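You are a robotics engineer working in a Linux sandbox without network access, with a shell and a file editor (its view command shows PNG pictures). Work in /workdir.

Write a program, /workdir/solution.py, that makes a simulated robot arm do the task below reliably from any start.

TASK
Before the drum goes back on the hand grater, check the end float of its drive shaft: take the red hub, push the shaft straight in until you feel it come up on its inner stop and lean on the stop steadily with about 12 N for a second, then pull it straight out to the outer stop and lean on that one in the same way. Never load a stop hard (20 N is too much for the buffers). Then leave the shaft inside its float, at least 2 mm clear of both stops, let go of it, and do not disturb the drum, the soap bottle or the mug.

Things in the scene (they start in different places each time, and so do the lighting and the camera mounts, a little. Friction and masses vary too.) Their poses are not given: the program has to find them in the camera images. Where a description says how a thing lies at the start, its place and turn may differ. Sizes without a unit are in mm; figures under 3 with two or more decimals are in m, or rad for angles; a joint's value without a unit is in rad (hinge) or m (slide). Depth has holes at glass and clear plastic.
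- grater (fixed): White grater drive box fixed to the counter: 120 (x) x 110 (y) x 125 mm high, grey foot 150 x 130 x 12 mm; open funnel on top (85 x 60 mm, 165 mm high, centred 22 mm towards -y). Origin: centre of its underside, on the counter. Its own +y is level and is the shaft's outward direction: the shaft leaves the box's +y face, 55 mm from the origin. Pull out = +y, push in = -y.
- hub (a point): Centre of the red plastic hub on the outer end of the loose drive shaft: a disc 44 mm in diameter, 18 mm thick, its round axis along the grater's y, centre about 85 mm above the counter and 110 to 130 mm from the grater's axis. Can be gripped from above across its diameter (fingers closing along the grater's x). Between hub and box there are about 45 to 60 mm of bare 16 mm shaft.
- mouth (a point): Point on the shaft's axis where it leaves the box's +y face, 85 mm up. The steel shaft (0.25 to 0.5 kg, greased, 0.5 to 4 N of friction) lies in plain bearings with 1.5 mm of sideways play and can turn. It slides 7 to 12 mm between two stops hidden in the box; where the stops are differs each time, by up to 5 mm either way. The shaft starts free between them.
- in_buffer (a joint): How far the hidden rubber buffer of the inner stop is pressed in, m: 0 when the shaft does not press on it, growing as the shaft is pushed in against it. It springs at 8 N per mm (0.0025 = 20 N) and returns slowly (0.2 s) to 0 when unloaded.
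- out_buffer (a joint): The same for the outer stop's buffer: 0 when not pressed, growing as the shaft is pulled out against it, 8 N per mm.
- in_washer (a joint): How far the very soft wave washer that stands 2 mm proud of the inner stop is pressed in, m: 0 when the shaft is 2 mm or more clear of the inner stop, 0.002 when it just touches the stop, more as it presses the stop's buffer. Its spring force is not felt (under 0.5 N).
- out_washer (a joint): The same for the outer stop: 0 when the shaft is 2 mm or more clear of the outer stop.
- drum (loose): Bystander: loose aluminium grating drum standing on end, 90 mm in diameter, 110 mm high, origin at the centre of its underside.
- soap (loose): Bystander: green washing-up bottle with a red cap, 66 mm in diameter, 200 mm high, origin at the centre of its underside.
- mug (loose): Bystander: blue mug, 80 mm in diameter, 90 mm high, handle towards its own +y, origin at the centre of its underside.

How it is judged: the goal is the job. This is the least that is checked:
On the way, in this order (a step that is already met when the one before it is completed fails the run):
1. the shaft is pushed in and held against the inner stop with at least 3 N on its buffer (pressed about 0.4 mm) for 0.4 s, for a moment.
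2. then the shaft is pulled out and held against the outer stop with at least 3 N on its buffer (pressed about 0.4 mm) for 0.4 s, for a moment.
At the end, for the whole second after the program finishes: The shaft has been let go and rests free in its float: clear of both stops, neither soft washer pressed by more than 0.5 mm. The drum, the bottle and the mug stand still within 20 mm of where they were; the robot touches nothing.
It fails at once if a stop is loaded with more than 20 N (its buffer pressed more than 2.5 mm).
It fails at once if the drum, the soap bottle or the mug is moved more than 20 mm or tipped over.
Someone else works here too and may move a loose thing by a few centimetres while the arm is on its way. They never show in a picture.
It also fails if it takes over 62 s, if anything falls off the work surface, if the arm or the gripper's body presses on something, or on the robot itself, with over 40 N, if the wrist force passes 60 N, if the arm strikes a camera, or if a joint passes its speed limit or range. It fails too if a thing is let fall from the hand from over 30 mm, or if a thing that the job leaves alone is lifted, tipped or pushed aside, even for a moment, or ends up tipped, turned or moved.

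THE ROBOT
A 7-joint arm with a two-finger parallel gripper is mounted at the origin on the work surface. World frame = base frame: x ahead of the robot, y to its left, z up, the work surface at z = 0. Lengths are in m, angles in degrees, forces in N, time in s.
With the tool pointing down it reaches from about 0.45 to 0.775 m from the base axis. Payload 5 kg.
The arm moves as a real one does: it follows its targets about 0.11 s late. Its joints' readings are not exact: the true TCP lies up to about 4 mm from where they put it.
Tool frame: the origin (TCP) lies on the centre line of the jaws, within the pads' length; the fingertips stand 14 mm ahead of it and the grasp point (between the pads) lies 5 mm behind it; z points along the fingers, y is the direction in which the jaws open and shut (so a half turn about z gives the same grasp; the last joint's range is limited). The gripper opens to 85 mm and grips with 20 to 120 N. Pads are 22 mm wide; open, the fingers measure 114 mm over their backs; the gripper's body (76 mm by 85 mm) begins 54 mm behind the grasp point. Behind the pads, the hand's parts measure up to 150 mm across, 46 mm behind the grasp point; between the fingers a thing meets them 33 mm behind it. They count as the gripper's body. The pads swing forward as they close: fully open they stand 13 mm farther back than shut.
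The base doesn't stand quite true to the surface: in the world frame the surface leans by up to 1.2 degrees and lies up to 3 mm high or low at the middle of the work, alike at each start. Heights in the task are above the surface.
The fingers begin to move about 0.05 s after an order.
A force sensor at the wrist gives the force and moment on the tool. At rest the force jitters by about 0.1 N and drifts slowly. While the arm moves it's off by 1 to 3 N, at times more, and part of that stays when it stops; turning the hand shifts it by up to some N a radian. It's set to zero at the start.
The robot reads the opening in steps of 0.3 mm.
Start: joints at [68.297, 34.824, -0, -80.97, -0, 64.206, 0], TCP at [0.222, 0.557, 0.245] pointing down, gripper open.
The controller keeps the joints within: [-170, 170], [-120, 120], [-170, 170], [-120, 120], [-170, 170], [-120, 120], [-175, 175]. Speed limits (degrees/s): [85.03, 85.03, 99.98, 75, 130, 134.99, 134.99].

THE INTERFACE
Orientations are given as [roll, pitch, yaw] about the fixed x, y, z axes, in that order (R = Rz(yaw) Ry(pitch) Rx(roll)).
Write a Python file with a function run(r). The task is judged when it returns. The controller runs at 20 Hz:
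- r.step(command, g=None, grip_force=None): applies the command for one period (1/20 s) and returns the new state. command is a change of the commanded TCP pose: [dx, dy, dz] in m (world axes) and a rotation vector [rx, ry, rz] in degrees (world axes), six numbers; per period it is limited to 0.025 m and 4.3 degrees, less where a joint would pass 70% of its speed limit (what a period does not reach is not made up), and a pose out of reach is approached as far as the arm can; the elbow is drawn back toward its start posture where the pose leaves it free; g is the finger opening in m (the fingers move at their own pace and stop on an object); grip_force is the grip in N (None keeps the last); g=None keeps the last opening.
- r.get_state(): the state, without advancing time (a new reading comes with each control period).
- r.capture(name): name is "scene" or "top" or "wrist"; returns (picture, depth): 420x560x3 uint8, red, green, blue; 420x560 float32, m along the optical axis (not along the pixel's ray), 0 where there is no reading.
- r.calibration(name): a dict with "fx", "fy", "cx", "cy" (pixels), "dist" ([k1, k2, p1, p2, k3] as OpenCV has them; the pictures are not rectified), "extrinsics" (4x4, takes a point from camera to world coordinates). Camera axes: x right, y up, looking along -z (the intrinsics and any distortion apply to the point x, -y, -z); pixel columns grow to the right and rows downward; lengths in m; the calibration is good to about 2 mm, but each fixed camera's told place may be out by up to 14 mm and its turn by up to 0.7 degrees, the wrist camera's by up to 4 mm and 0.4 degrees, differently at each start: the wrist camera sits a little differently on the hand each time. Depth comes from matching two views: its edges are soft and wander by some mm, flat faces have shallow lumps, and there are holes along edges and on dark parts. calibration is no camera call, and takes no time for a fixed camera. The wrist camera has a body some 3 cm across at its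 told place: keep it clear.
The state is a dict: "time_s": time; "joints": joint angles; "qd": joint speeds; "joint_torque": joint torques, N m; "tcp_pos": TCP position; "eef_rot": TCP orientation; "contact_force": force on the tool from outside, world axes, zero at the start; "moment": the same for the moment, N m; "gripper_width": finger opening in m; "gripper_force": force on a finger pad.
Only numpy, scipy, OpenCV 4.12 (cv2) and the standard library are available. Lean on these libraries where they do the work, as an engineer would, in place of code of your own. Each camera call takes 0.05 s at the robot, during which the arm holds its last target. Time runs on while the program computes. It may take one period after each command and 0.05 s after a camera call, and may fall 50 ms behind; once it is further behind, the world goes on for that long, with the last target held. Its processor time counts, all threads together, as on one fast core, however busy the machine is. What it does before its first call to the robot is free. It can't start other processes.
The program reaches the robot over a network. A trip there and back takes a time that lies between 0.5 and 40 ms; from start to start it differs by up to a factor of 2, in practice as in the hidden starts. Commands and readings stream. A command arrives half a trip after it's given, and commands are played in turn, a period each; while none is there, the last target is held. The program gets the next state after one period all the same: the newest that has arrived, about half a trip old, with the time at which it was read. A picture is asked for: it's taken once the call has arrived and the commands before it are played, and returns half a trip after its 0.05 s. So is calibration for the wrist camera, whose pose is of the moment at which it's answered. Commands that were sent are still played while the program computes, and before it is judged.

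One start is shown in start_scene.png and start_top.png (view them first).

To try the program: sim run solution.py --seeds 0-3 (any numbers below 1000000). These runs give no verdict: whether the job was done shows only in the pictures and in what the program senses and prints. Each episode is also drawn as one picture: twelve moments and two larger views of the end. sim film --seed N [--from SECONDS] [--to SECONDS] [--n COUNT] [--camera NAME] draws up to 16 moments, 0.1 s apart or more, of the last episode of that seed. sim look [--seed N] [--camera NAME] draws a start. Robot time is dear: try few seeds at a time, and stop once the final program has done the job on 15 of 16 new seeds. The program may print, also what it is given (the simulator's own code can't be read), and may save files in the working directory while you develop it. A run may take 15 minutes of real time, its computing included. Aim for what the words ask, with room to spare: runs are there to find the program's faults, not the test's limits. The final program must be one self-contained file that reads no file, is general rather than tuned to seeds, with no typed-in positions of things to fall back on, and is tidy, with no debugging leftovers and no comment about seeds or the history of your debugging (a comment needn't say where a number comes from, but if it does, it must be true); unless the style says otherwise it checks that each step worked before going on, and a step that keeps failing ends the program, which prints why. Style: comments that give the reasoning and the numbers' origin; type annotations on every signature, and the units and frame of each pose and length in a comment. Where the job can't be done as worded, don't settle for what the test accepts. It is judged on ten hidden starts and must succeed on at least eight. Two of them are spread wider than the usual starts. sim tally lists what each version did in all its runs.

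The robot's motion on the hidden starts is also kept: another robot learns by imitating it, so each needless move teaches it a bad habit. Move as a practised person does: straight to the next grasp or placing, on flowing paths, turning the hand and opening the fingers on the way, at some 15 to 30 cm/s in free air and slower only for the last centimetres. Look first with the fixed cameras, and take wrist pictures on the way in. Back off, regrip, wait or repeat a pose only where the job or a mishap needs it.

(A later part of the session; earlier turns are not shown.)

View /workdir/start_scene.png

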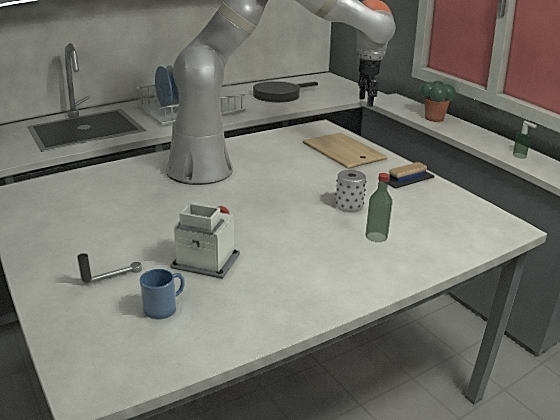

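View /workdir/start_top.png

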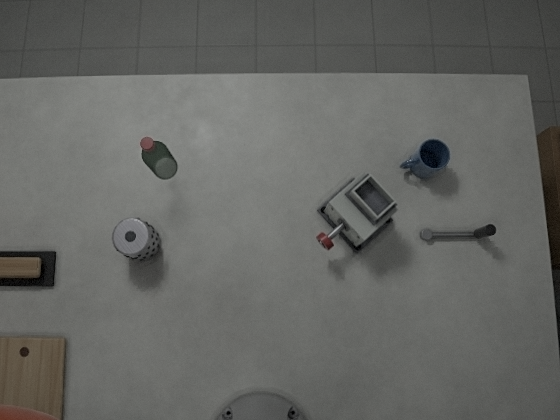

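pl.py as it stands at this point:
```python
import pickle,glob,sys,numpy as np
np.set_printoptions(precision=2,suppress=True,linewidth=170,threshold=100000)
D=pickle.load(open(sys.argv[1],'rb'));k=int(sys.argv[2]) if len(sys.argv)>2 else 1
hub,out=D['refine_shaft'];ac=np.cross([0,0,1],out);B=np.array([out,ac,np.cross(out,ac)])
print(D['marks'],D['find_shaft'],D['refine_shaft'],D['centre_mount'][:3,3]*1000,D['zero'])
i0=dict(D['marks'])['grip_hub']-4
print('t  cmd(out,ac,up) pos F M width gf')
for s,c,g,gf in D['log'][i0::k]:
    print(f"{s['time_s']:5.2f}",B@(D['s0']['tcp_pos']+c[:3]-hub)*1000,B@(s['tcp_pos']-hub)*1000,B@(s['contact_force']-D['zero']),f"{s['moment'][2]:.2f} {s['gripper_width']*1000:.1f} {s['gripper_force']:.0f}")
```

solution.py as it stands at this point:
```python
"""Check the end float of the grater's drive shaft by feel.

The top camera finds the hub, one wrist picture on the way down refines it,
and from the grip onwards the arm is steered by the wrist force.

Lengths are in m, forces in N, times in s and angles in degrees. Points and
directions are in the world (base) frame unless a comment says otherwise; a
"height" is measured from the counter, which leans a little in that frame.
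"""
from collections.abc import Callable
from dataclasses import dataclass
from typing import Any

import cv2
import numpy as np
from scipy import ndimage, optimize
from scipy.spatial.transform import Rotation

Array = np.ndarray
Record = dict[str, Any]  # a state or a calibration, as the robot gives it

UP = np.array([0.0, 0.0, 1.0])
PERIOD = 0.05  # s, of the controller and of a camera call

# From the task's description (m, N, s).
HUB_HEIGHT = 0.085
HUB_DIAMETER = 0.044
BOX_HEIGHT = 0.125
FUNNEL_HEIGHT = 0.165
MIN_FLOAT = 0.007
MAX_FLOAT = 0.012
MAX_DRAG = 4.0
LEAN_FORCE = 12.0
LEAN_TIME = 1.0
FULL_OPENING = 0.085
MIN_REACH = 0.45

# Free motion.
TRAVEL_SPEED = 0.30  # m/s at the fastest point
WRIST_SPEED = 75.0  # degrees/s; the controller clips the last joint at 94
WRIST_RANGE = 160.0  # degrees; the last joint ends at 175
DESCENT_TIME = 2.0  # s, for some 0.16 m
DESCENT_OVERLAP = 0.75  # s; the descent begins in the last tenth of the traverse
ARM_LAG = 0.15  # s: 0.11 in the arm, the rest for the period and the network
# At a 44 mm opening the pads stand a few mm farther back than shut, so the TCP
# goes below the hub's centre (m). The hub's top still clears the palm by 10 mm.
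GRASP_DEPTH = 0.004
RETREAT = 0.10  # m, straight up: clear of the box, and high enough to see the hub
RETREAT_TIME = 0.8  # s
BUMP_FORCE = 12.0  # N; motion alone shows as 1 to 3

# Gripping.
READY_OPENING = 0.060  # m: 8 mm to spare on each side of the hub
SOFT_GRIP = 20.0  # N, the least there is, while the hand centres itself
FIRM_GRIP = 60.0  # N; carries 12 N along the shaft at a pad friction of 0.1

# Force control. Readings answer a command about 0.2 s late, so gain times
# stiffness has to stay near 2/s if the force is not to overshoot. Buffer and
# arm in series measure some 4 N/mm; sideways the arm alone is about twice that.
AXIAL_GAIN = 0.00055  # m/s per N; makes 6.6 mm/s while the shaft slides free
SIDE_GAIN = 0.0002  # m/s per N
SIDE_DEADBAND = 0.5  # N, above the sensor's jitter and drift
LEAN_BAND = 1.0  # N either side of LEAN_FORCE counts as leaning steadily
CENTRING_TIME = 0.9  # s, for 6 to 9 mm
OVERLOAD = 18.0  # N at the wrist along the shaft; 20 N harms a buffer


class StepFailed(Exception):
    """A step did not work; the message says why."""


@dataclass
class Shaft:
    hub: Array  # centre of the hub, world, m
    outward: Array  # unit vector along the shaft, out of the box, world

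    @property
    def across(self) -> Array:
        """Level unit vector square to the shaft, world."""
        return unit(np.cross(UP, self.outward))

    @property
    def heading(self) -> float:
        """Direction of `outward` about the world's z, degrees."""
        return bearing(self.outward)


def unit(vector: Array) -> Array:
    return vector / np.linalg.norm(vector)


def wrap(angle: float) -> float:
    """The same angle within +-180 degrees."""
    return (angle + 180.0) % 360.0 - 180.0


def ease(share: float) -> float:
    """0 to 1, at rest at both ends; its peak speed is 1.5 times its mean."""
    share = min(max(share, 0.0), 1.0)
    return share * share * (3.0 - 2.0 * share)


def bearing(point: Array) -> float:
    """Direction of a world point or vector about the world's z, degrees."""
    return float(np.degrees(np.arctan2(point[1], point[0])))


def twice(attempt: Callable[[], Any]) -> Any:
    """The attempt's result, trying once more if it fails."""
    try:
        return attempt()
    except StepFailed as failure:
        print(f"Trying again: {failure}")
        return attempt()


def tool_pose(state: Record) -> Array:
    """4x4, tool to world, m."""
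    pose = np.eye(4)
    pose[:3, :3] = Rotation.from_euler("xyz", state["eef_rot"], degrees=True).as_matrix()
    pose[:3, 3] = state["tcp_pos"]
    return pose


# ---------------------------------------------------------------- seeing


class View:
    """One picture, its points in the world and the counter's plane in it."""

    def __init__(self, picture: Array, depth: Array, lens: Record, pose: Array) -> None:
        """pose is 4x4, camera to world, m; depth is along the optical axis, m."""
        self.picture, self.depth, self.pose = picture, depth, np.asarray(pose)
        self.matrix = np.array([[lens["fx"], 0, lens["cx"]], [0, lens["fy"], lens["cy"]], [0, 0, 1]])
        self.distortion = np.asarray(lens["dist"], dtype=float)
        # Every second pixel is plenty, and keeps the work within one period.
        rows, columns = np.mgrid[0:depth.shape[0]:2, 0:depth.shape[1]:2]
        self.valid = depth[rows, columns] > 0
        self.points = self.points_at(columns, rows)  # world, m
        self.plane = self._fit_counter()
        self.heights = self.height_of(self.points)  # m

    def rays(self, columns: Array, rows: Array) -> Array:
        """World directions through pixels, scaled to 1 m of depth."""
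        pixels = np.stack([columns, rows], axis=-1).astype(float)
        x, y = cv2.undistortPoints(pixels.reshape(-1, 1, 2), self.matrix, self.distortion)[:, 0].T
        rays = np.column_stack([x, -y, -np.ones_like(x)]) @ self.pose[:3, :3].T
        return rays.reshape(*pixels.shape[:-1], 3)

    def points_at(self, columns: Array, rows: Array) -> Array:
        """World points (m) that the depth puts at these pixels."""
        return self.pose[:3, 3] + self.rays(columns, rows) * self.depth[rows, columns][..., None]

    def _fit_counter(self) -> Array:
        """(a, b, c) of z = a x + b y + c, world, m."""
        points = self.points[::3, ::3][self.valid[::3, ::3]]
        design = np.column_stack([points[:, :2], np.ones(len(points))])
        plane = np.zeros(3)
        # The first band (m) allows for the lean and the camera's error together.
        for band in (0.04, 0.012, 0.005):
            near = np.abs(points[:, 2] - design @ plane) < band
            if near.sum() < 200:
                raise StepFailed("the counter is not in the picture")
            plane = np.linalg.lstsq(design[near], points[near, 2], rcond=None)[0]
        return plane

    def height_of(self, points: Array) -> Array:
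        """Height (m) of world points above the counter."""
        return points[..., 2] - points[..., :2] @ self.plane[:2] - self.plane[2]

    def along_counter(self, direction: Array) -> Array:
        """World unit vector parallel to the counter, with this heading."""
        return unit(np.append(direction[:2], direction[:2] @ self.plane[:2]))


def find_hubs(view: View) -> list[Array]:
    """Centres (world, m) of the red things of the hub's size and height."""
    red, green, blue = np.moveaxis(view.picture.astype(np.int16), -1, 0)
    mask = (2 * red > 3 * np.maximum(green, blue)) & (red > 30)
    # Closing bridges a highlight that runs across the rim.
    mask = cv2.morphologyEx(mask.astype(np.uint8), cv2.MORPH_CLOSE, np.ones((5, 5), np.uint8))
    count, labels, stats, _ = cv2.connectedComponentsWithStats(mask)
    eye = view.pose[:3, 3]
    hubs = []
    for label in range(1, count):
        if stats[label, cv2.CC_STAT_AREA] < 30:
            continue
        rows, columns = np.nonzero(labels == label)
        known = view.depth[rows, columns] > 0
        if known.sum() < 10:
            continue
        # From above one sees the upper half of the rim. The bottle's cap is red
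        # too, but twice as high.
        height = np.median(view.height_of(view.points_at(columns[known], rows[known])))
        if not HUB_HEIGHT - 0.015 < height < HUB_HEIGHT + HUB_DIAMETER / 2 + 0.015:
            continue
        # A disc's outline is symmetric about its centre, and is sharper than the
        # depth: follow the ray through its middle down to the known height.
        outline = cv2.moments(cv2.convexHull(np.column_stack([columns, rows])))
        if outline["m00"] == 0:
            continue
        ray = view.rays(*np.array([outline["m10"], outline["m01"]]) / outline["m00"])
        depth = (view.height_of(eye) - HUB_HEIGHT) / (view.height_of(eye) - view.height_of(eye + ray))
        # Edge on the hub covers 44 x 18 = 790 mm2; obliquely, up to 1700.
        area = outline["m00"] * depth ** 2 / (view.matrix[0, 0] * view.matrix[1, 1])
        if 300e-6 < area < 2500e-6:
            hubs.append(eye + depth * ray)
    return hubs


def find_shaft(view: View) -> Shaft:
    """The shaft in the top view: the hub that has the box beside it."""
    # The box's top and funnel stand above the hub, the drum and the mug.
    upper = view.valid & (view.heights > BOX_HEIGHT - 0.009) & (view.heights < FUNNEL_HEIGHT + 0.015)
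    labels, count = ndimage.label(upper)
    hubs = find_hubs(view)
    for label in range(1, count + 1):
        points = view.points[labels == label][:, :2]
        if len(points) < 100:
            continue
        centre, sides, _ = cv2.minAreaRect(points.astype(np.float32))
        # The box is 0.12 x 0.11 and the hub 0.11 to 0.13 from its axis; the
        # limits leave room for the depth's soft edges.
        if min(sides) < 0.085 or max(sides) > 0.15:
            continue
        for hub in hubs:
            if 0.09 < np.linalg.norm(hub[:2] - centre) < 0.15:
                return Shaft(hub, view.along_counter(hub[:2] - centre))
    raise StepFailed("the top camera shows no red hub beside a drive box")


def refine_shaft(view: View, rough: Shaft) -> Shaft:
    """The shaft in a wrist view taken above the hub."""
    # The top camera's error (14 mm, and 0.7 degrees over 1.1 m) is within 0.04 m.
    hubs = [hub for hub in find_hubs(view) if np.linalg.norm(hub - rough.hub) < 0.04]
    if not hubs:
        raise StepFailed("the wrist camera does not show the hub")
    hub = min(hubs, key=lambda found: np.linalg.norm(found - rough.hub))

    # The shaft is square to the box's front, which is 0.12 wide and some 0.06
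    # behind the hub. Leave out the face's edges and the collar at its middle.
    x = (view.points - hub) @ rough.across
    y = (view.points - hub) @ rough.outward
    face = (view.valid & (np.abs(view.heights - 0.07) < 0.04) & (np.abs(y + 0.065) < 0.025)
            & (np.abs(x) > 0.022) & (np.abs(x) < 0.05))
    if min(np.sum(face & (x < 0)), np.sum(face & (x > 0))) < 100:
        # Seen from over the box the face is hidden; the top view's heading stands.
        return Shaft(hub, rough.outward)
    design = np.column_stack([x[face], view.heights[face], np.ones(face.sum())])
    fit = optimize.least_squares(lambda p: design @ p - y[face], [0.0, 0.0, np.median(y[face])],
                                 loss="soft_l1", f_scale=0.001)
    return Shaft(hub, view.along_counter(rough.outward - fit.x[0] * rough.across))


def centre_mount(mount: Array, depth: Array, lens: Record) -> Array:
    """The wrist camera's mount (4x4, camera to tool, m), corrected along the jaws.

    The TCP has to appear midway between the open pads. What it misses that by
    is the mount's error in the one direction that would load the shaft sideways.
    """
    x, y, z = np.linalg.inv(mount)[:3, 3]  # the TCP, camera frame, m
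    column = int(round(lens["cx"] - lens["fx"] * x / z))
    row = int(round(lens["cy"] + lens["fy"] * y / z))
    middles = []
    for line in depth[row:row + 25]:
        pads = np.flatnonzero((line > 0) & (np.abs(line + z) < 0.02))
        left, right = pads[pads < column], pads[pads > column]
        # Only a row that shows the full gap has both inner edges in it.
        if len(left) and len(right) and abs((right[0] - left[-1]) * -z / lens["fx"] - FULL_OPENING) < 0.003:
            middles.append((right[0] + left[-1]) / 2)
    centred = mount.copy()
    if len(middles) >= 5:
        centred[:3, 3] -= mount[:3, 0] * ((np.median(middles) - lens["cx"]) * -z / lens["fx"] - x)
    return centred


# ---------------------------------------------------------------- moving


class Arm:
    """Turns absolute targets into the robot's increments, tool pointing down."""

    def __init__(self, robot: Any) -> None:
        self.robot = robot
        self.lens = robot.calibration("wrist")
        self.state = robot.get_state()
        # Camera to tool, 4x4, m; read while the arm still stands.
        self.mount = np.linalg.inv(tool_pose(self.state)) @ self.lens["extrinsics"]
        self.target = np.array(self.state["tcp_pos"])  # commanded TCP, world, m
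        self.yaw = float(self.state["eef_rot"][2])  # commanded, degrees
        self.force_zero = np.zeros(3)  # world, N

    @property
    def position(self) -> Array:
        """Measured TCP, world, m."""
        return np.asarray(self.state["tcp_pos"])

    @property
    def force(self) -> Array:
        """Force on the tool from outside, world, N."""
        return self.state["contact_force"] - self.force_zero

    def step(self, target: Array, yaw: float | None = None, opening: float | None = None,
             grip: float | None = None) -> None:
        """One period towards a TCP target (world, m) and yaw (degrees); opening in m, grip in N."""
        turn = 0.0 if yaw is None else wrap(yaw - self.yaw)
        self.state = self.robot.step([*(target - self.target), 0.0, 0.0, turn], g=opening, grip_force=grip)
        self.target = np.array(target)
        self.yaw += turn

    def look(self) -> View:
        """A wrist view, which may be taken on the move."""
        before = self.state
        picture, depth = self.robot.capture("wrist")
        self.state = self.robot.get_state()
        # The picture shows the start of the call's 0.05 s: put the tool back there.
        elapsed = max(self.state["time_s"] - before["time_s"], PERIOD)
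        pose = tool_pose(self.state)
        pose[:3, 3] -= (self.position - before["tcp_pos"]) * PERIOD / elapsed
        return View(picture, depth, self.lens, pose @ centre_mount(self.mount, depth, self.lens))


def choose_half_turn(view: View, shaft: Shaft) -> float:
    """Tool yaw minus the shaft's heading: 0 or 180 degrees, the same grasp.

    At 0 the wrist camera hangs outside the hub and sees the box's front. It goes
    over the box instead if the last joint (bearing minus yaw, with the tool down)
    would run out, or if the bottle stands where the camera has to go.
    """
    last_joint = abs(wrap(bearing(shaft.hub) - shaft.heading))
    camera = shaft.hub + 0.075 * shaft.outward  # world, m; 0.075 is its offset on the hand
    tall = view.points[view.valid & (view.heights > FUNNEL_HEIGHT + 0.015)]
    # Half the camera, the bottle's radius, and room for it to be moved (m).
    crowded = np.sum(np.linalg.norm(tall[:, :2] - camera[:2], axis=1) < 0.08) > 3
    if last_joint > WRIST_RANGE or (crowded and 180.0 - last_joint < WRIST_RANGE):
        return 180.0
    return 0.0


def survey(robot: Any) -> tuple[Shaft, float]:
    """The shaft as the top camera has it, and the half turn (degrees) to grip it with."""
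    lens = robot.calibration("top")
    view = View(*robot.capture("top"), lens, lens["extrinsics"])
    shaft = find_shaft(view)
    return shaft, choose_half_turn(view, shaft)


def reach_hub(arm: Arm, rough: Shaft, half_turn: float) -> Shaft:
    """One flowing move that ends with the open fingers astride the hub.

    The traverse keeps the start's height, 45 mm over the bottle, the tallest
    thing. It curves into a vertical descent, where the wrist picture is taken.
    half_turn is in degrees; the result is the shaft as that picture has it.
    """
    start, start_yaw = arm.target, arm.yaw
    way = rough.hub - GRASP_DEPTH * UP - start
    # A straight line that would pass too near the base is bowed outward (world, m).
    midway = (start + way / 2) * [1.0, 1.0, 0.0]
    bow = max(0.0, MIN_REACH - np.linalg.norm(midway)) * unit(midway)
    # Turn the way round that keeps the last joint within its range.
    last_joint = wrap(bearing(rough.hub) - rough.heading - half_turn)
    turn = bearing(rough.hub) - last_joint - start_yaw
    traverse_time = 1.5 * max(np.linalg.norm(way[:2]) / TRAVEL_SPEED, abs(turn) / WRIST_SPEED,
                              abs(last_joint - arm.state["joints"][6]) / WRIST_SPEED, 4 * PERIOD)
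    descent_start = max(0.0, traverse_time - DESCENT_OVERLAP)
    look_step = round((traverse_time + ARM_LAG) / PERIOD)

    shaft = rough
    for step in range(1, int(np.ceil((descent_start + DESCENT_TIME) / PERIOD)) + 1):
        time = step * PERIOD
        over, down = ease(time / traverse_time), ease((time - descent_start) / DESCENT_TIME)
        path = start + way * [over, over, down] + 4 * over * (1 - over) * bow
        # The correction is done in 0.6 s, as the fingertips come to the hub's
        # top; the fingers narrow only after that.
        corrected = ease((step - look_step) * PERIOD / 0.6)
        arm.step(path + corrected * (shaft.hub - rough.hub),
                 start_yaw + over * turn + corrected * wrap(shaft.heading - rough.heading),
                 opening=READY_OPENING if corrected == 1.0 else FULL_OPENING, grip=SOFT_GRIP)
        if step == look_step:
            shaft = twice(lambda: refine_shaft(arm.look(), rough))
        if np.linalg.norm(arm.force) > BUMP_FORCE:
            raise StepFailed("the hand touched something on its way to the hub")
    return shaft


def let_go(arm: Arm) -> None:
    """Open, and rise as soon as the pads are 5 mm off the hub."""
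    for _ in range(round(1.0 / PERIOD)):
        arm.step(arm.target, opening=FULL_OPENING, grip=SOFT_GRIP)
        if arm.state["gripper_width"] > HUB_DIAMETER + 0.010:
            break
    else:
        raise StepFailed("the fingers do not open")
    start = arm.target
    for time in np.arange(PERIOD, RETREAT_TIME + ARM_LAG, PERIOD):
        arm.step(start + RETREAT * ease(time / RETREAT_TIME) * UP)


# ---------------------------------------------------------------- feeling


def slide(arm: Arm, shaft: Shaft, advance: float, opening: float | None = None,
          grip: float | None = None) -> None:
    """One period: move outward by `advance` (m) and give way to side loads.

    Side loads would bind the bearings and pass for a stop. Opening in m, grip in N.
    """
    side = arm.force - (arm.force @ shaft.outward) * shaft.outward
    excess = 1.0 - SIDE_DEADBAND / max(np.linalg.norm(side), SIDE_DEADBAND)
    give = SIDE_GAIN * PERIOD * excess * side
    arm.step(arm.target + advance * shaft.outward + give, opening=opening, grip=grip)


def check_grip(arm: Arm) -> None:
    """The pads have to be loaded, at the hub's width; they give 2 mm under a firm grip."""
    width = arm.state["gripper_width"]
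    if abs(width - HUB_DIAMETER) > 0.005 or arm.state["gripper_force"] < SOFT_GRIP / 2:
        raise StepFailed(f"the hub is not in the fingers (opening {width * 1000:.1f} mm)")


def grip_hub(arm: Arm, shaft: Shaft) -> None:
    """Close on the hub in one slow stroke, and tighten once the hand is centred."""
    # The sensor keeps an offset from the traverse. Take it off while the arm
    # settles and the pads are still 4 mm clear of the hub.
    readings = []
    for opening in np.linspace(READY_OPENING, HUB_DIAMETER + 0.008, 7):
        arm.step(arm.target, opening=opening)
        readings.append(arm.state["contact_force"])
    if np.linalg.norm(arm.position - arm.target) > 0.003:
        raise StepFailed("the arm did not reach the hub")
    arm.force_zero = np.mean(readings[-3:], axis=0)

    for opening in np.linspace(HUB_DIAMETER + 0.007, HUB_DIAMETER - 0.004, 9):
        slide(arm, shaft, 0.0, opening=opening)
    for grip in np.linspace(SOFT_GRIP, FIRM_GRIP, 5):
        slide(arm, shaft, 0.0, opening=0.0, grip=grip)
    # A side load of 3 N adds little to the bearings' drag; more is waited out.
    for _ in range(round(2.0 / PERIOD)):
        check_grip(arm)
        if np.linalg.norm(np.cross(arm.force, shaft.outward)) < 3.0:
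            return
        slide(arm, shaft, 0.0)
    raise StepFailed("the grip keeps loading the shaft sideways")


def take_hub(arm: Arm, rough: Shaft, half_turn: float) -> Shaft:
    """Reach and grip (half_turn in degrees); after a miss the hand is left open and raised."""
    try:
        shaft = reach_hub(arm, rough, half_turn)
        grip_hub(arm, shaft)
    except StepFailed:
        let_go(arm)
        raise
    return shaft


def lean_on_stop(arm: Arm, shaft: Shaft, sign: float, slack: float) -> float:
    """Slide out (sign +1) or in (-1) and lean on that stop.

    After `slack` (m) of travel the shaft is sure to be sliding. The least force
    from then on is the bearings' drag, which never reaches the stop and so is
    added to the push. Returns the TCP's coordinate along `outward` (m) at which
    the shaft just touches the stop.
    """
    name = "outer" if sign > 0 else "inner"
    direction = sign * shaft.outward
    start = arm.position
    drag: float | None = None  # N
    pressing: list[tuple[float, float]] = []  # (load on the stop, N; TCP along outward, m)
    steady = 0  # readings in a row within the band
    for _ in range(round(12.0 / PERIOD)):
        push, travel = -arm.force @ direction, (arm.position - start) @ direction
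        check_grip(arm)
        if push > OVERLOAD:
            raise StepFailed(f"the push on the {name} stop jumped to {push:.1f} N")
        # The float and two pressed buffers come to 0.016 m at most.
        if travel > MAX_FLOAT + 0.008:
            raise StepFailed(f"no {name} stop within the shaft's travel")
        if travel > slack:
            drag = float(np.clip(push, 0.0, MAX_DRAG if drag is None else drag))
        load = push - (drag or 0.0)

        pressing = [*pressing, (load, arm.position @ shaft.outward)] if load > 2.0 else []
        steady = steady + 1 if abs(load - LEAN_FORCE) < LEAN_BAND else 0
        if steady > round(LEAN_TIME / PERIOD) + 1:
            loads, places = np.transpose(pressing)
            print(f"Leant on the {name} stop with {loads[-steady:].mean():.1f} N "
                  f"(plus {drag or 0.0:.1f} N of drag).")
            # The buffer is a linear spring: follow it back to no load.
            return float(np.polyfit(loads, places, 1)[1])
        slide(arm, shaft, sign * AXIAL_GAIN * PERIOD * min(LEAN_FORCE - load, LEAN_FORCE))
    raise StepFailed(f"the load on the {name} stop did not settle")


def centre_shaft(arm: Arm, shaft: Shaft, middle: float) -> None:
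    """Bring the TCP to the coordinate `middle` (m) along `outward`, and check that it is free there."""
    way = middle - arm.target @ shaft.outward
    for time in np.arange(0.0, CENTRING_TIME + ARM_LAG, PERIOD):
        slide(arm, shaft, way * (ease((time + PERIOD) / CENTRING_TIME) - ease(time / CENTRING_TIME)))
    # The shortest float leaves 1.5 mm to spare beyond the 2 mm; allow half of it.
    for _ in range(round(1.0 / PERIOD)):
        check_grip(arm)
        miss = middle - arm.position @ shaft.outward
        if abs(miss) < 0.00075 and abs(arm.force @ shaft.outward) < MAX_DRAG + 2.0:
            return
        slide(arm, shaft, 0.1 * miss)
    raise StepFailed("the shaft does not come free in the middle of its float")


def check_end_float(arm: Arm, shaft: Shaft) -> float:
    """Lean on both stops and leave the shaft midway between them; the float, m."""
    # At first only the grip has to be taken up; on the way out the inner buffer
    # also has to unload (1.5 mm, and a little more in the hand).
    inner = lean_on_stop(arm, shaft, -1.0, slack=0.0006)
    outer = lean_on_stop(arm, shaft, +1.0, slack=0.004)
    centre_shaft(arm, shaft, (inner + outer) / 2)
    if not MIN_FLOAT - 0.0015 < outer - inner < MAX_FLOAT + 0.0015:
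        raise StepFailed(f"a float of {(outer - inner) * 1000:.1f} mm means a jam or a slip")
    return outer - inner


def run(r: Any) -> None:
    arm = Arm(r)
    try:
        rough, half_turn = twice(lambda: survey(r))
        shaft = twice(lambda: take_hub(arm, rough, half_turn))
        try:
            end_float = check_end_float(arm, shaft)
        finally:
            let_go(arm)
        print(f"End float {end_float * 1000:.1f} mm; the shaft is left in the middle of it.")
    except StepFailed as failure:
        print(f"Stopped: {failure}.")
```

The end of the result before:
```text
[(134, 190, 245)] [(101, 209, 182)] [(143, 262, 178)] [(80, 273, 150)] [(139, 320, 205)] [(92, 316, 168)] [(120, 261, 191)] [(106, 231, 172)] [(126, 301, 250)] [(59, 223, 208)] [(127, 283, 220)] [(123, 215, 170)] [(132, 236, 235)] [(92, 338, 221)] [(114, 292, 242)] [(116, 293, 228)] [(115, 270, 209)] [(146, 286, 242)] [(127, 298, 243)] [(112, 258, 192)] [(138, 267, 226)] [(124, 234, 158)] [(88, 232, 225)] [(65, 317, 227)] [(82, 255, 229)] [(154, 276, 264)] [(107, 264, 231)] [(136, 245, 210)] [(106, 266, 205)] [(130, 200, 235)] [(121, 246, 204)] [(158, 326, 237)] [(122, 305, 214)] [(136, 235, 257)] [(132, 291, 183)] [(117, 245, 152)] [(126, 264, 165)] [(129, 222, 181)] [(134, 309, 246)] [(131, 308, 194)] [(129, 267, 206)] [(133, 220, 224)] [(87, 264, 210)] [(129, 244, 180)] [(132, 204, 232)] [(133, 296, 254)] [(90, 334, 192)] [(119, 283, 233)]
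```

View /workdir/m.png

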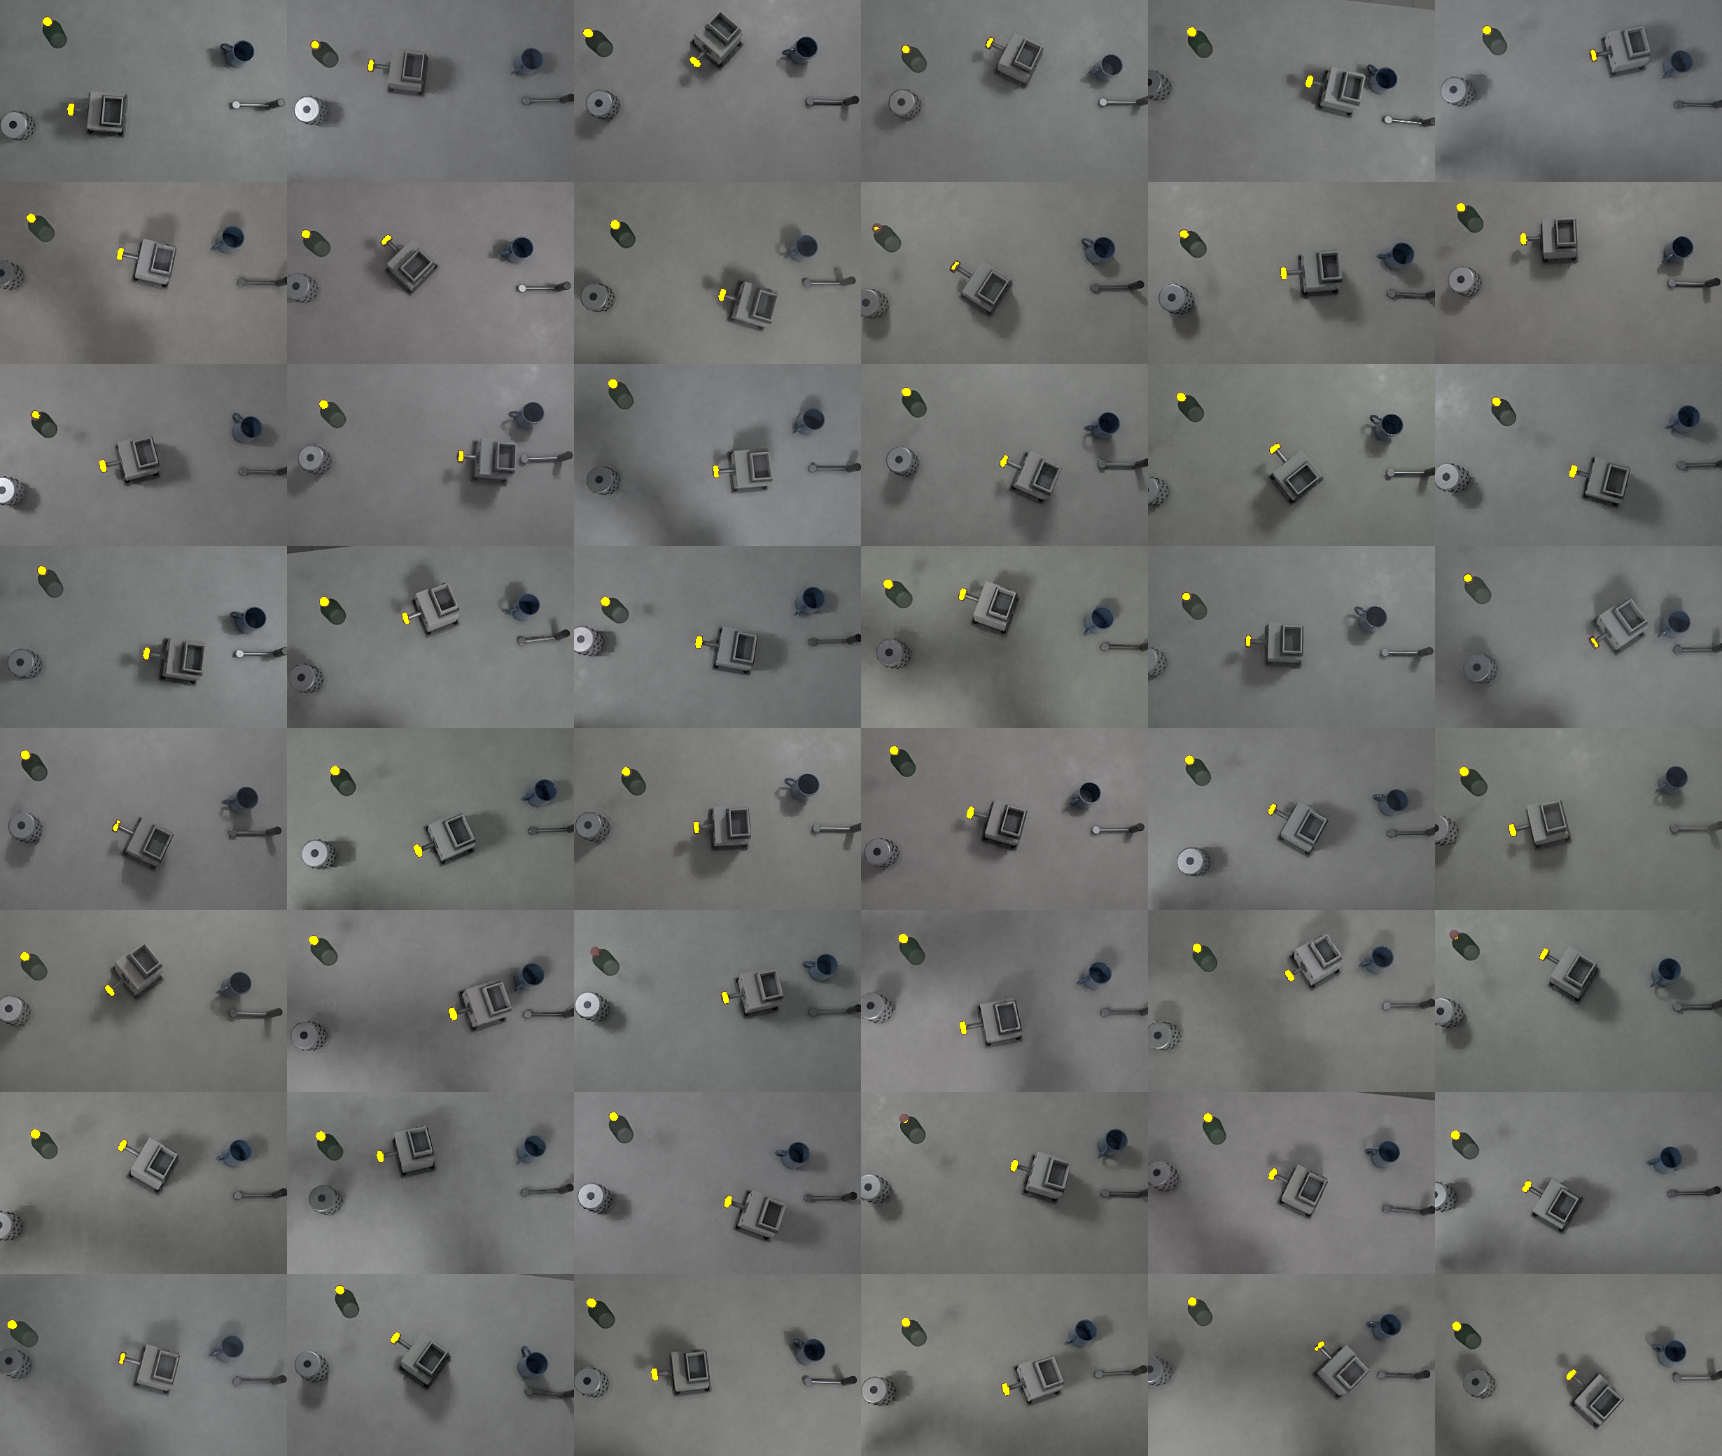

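```bash
cd /workdir; cp solution.py old.py; python3 - <<'E'
s=open('solution.py').read()
s=s.replace('''    mask = (2 * red > 3 * np.maximum(green, blue)) & (red > 30)
''','''    # Glare pales the plastic, so ask for little: red a quarter above the rest,
    # and by more than the noise of dark parts.
    rest = np.maximum(green, blue)
    mask = (4 * red > 5 * rest) & (red > rest + 12)
''')
s=s.replace('''    # The top camera's error (14 mm, and 0.7 degrees over 1.1 m) is within 0.04 m.
''','''    # The top camera may be out by 14 mm and by 0.7 degrees over 1.1 m: some
    # 0.03 m, doubled here for the wrist camera's and the arm's own errors.
''').replace("rough.hub) < 0.04]","rough.hub) < 0.06]")
open('solution.py','w').write(s)
import pickle,glob,time,numpy as np,cv2,old,solution as S
np.set_printoptions(precision=1,suppress=True)
T=[]
def msk(im):
    r,g,b=np.moveaxis(im.astype(np.int16),-1,0);x=np.maximum(g,b)
    return cv2.morphologyEx(((4*r>5*x)&(r>x+12)).astype(np.uint8),cv2.MORPH_CLOSE,np.ones((5,5),np.uint8))
for f in sorted(glob.glob('d/[bc]_*')):
    D=pickle.load(open(f,'rb'))
    for im,dep,pose,K,dist in D['views']:
        L=dict(fx=K[0,0],fy=K[1,1],cx=K[0,2],cy=K[1,2],dist=dist);t=time.process_time();v=S.View(im,dep,L,pose);h=S.find_hubs(v);t=time.process_time()-t
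        print(f,len(h),(h[0]-old.find_hubs(v)[0])*1000,round(t,3))
    im=im[...,::-1].copy();im[cv2.morphologyEx(msk(im[...,::-1]),cv2.MORPH_GRADIENT,np.ones((2,2),np.uint8))>0]=(0,255,255);T.append(cv2.resize(im[170:340,220:390],None,fx=2,fy=2))
cv2.imwrite('m.png',np.hstack(T))
for f in open('looks.txt').read().split():
    n,l,st,c=cv2.connectedComponentsWithStats(msk(cv2.imread(f)[...,::-1]))
    print([int(s[4]) for s,x in zip(st[1:],c[1:]) if s[4]>8 and 188<x[0]<500],end=' ')
E
python3 pl.py d/c_626_106.pkl 1 | head -60
```

View /workdir/m.png

```text
d/b_672_-16.pkl 1 [-0.5  0.7  0. ] 0.023
d/b_672_-16.pkl 1 [ 0.1  0.  -0. ] 0.023
d/c_484_-119.pkl 1 [-0.6  0.5  0. ] 0.024
d/c_484_-119.pkl 1 [ 0.  -0.1 -0. ] 0.023
d/c_566_2.pkl 1 [-0.5 -0.6 -0. ] 0.02
d/c_566_2.pkl 1 [0.2 1.  0. ] 0.018
d/c_580_-96.pkl 1 [ 0.7 -0.6 -0. ] 0.019
d/c_580_-96.pkl 1 [-0.   0.1  0. ] 0.017
d/c_626_106.pkl 1 [-0.8 -0.7 -0. ] 0.023
d/c_626_106.pkl 1 [ 0.1 -0.1 -0. ] 0.017
[182] [148] [184] [135] [172] [145] [152] [161] [169] [136] [153] [150] [159] [148] [154] [149] [149] [164] [163] [147] [161] [160] [140] [141] [137] [174] [148] [156] [146] [165] [173] [184] [154] [166] [166] [149] [('find_shaft', 0), ('choose_half_turn', 0), ('centre_mount', 64), ('refine_shaft', 64), ('grip_hub', 86), ('lean_on_stop', 107), ('lean_on_stop', 159), ('centre_shaft', 239), ('let_go', 260)] (array([0.63, 0.11, 0.08]), array([-0.17,  0.98,  0.03])) (array([0.64, 0.08, 0.09]), array([-0.2 ,  0.98,  0.01])) [  75.2   -10.03 -128.49] [ 0.6   0.92 -0.1 ]
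t  cmd(out,ac,up) pos F M width gf
 4.32 [-0.05  0.02 -1.98] [0.01 0.03 3.63] [-0.33 -0.36 -0.38] -0.01 60.0 0
 4.37 [-0.07  0.02 -3.24] [-0.02  0.06  1.08] [-0.29 -0.27  0.5 ] -0.01 60.0 0
 4.42 [-0.07  0.02 -3.92] [ 0.01  0.06 -0.93] [-0.24 -0.11 -0.02] -0.00 60.0 0
 4.47 [-0.07  0.02 -4.03] [-0.05  0.09 -2.49] [-0.02 -0.04 -0.39] -0.01 60.0 0
 4.52 [-0.07  0.02 -4.03] [-0.08  0.08 -3.39] [-0.12 -0.21 -0.16] -0.01 60.0 0
 4.57 [-0.07  0.02 -4.03] [-0.04  0.02 -3.78] [-0.1 -0.1 -0.1] -0.00 60.0 0
 4.62 [-0.07  0.02 -4.03] [-0.11  0.02 -3.95] [-0.14 -0.04 -0.03] -0.01 58.8 0
 4.67 [-0.07  0.02 -4.03] [-0.06 -0.02 -3.95] [-0.21  0.06  0.06] -0.00 57.7 0
 4.72 [-0.07  0.02 -4.03] [-0.04  0.02 -4.02] [-0.07  0.03  0.03] -0.00 56.3 0
 4.77 [-0.07  0.02 -4.03] [-0.07 -0.02 -4.03] [ 0.05 -0.01 -0.01] -0.01 54.8 0
 4.82 [-0.07  0.02 -4.03] [-0.02  0.03 -4.03] [ 0.02 -0.03 -0.02] -0.00 53.7 0
 4.87 [-0.07  0.02 -4.03] [-0.08  0.02 -4.04] [-0.16 -0.06  0.05] -0.01 52.2 0
 4.92 [-0.07  0.02 -4.03] [-0.05 -0.01 -4.  ] [-0.1  -0.05 -0.01] -0.01 51.1 0
 4.97 [-0.07  0.02 -4.03] [-0.05  0.04 -4.04] [-0.1   0.1  -0.01] -0.01 49.9 0
 5.02 [-0.07  0.02 -4.03] [-0.03 -0.04 -3.98] [-0.07  0.06  0.04] -0.01 48.5 0
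 5.07 [-0.07  0.02 -4.03] [-0.08 -0.04 -3.99] [-0.21  0.07  0.12] -0.00 47.1 0
 5.12 [-0.07  0.02 -4.03] [-0.04  0.01 -4.03] [-0.12 -0.02  0.13] -0.01 45.6 0
 5.17 [-0.07  0.02 -4.03] [-0.09  0.01 -3.99] [-0.05  0.07  0.  ] -0.01 44.5 0
 5.22 [-0.07  0.02 -4.03] [-0.05 -0.01 -4.02] [ 0.01 -0.52  0.87] -0.00 43.3 19
 5.27 [-0.07  0.01 -4.02] [-0.08 -0.06 -3.95] [0.04 0.05 0.92] -0.01 43.3 20
 5.32 [-0.07  0.01 -4.02] [-0.04 -0.06 -3.94] [-0.06  0.02  1.08] -0.01 43.3 20
 5.37 [-0.07  0.01 -4.01] [-0.08 -0.02 -3.95] [0.09 0.   1.06] -0.00 42.8 33
 5.42 [-0.07  0.01 -4.01] [-0.05 -0.04 -3.96] [0.14 0.03 1.11] -0.01 42.8 42
 5.47 [-0.07  0.01 -4.  ] [-0.07 -0.01 -4.01] [0.26 0.19 1.34] -0.01 42.5 52
 5.52 [-0.07  0.02 -3.99] [-0.05 -0.05 -3.94] [0.16 0.17 1.49] -0.02 42.2 62
 5.57 [-0.4   0.02 -3.98] [-0.07 -0.05 -3.88] [0.29 0.13 1.5 ] -0.02 42.2 62
 5.62 [-0.72  0.02 -3.97] [-0.06 -0.03 -3.94] [1.19 0.27 1.49] -0.03 42.2 62
 5.67 [-1.02  0.02 -3.96] [-0.22 -0.03 -3.92] [1.19 0.21 1.51] -0.01 42.2 62
 5.72 [-1.32  0.02 -3.95] [-0.45 -0.03 -3.92] [1.23 0.2  1.3 ] -0.01 42.2 62
 5.77 [-1.61  0.02 -3.94] [-0.78 -0.04 -3.87] [1.26 0.12 1.47] -0.01 42.2 62
 5.82 [-1.94  0.02 -3.93] [-1.1  -0.09 -3.83] [1.16 0.12 1.44] -0.00 42.2 62
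 5.87 [-2.27  0.02 -3.93] [-1.43 -0.04 -3.86] [ 1.16 -0.13  1.58] -0.01 42.2 62
 5.92 [-2.6   0.02 -3.91] [-1.7  -0.02 -3.9 ] [1.21 0.18 1.42] -0.01 42.2 62
 5.97 [-2.93  0.02 -3.91] [-2.03 -0.05 -3.84] [1.28 0.34 1.51] -0.01 42.2 62
 6.02 [-3.26  0.03 -3.89] [-2.32 -0.04 -3.87] [1.39 0.08 1.49] -0.01 42.2 62
 6.07 [-3.58  0.03 -3.89] [-2.62 -0.05 -3.84] [1.11 0.   1.71] -0.01 42.2 62
 6.12 [-3.91  0.03 -3.87] [-3.01 -0.03 -3.81] [ 1.42 -0.01  1.52] -0.00 42.2 62
 6.17 [-4.23  0.03 -3.86] [-3.34 -0.03 -3.8 ] [1.21 0.06 1.47] -0.01 42.2 62
 6.22 [-4.56  0.03 -3.85] [-3.62 -0.04 -3.86] [1.49 0.1  1.68] -0.01 42.2 62
 6.27 [-4.88  0.03 -3.84] [-3.83 -0.04 -3.82] [3.67 0.25 1.75] -0.03 42.2 62
 6.32 [-5.14  0.03 -3.83] [-4.07 -0.05 -3.77] [4.9  0.36 1.42] -0.04 42.2 62
 6.37 [-5.37  0.03 -3.82] [-4.28 -0.02 -3.78] [6.08 0.42 1.42] -0.04 42.2 62
 6.42 [-5.56  0.03 -3.81] [-4.4  -0.03 -3.77] [7.13 0.3  1.57] -0.05 42.2 62
 6.47 [-5.72  0.04 -3.8 ] [-4.6  -0.04 -3.75] [8.02 0.32 1.41] -0.05 42.2 62
 6.52 [-5.86  0.04 -3.79] [-4.7  -0.06 -3.74] [8.57 0.4  1.41] -0.06 42.2 62
 6.57 [-5.99  0.04 -3.78] [-4.86 -0.02 -3.78] [9.36 0.3  1.35] -0.07 42.2 62
 6.62 [-6.09  0.04 -3.77] [-4.95  0.01 -3.77] [9.84 0.32 1.25] -0.06 42.2 62
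 6.67 [-6.18  0.05 -3.76] [-5.08  0.   -3.74] [10.21  0.37  1.45] -0.07 42.2 62
 6.72 [-6.26  0.05 -3.75] [-5.05  0.03 -3.79] [10.54  0.37  1.28] -0.07 42.2 62
 6.77 [-6.33  0.05 -3.75] [-5.17 -0.   -3.75] [10.93  0.28  1.24] -0.07 42.2 62
 6.82 [-6.39  0.05 -3.74] [-5.25  0.03 -3.75] [11.31  0.24  0.99] -0.07 42.2 62
 6.87 [-6.44  0.05 -3.73] [-5.3  -0.03 -3.72] [11.57  0.17  0.98] -0.07 42.2 62
 6.92 [-6.48  0.05 -3.73] [-5.28 -0.01 -3.7 ] [11.85  0.34  0.9 ] -0.07 42.2 62
 6.97 [-6.52  0.06 -3.73] [-5.39  0.03 -3.7 ] [11.94  0.21  1.04] -0.07 42.2 62
 7.02 [-6.55  0.06 -3.72] [-5.37  0.01 -3.71] [12.09  0.13  0.96] -0.07 42.2 62
 7.07 [-6.58  0.06 -3.72] [-5.42 -0.   -3.7 ] [12.23  0.14  0.83] -0.07 42.2 62
 7.12 [-6.6   0.06 -3.71] [-5.43 -0.03 -3.67] [12.41  0.3   0.92] -0.07 42.2 62
 7.17 [-6.62  0.06 -3.71] [-5.45  0.07 -3.71] [12.39  0.18  0.76] -0.07 42.2 62
```

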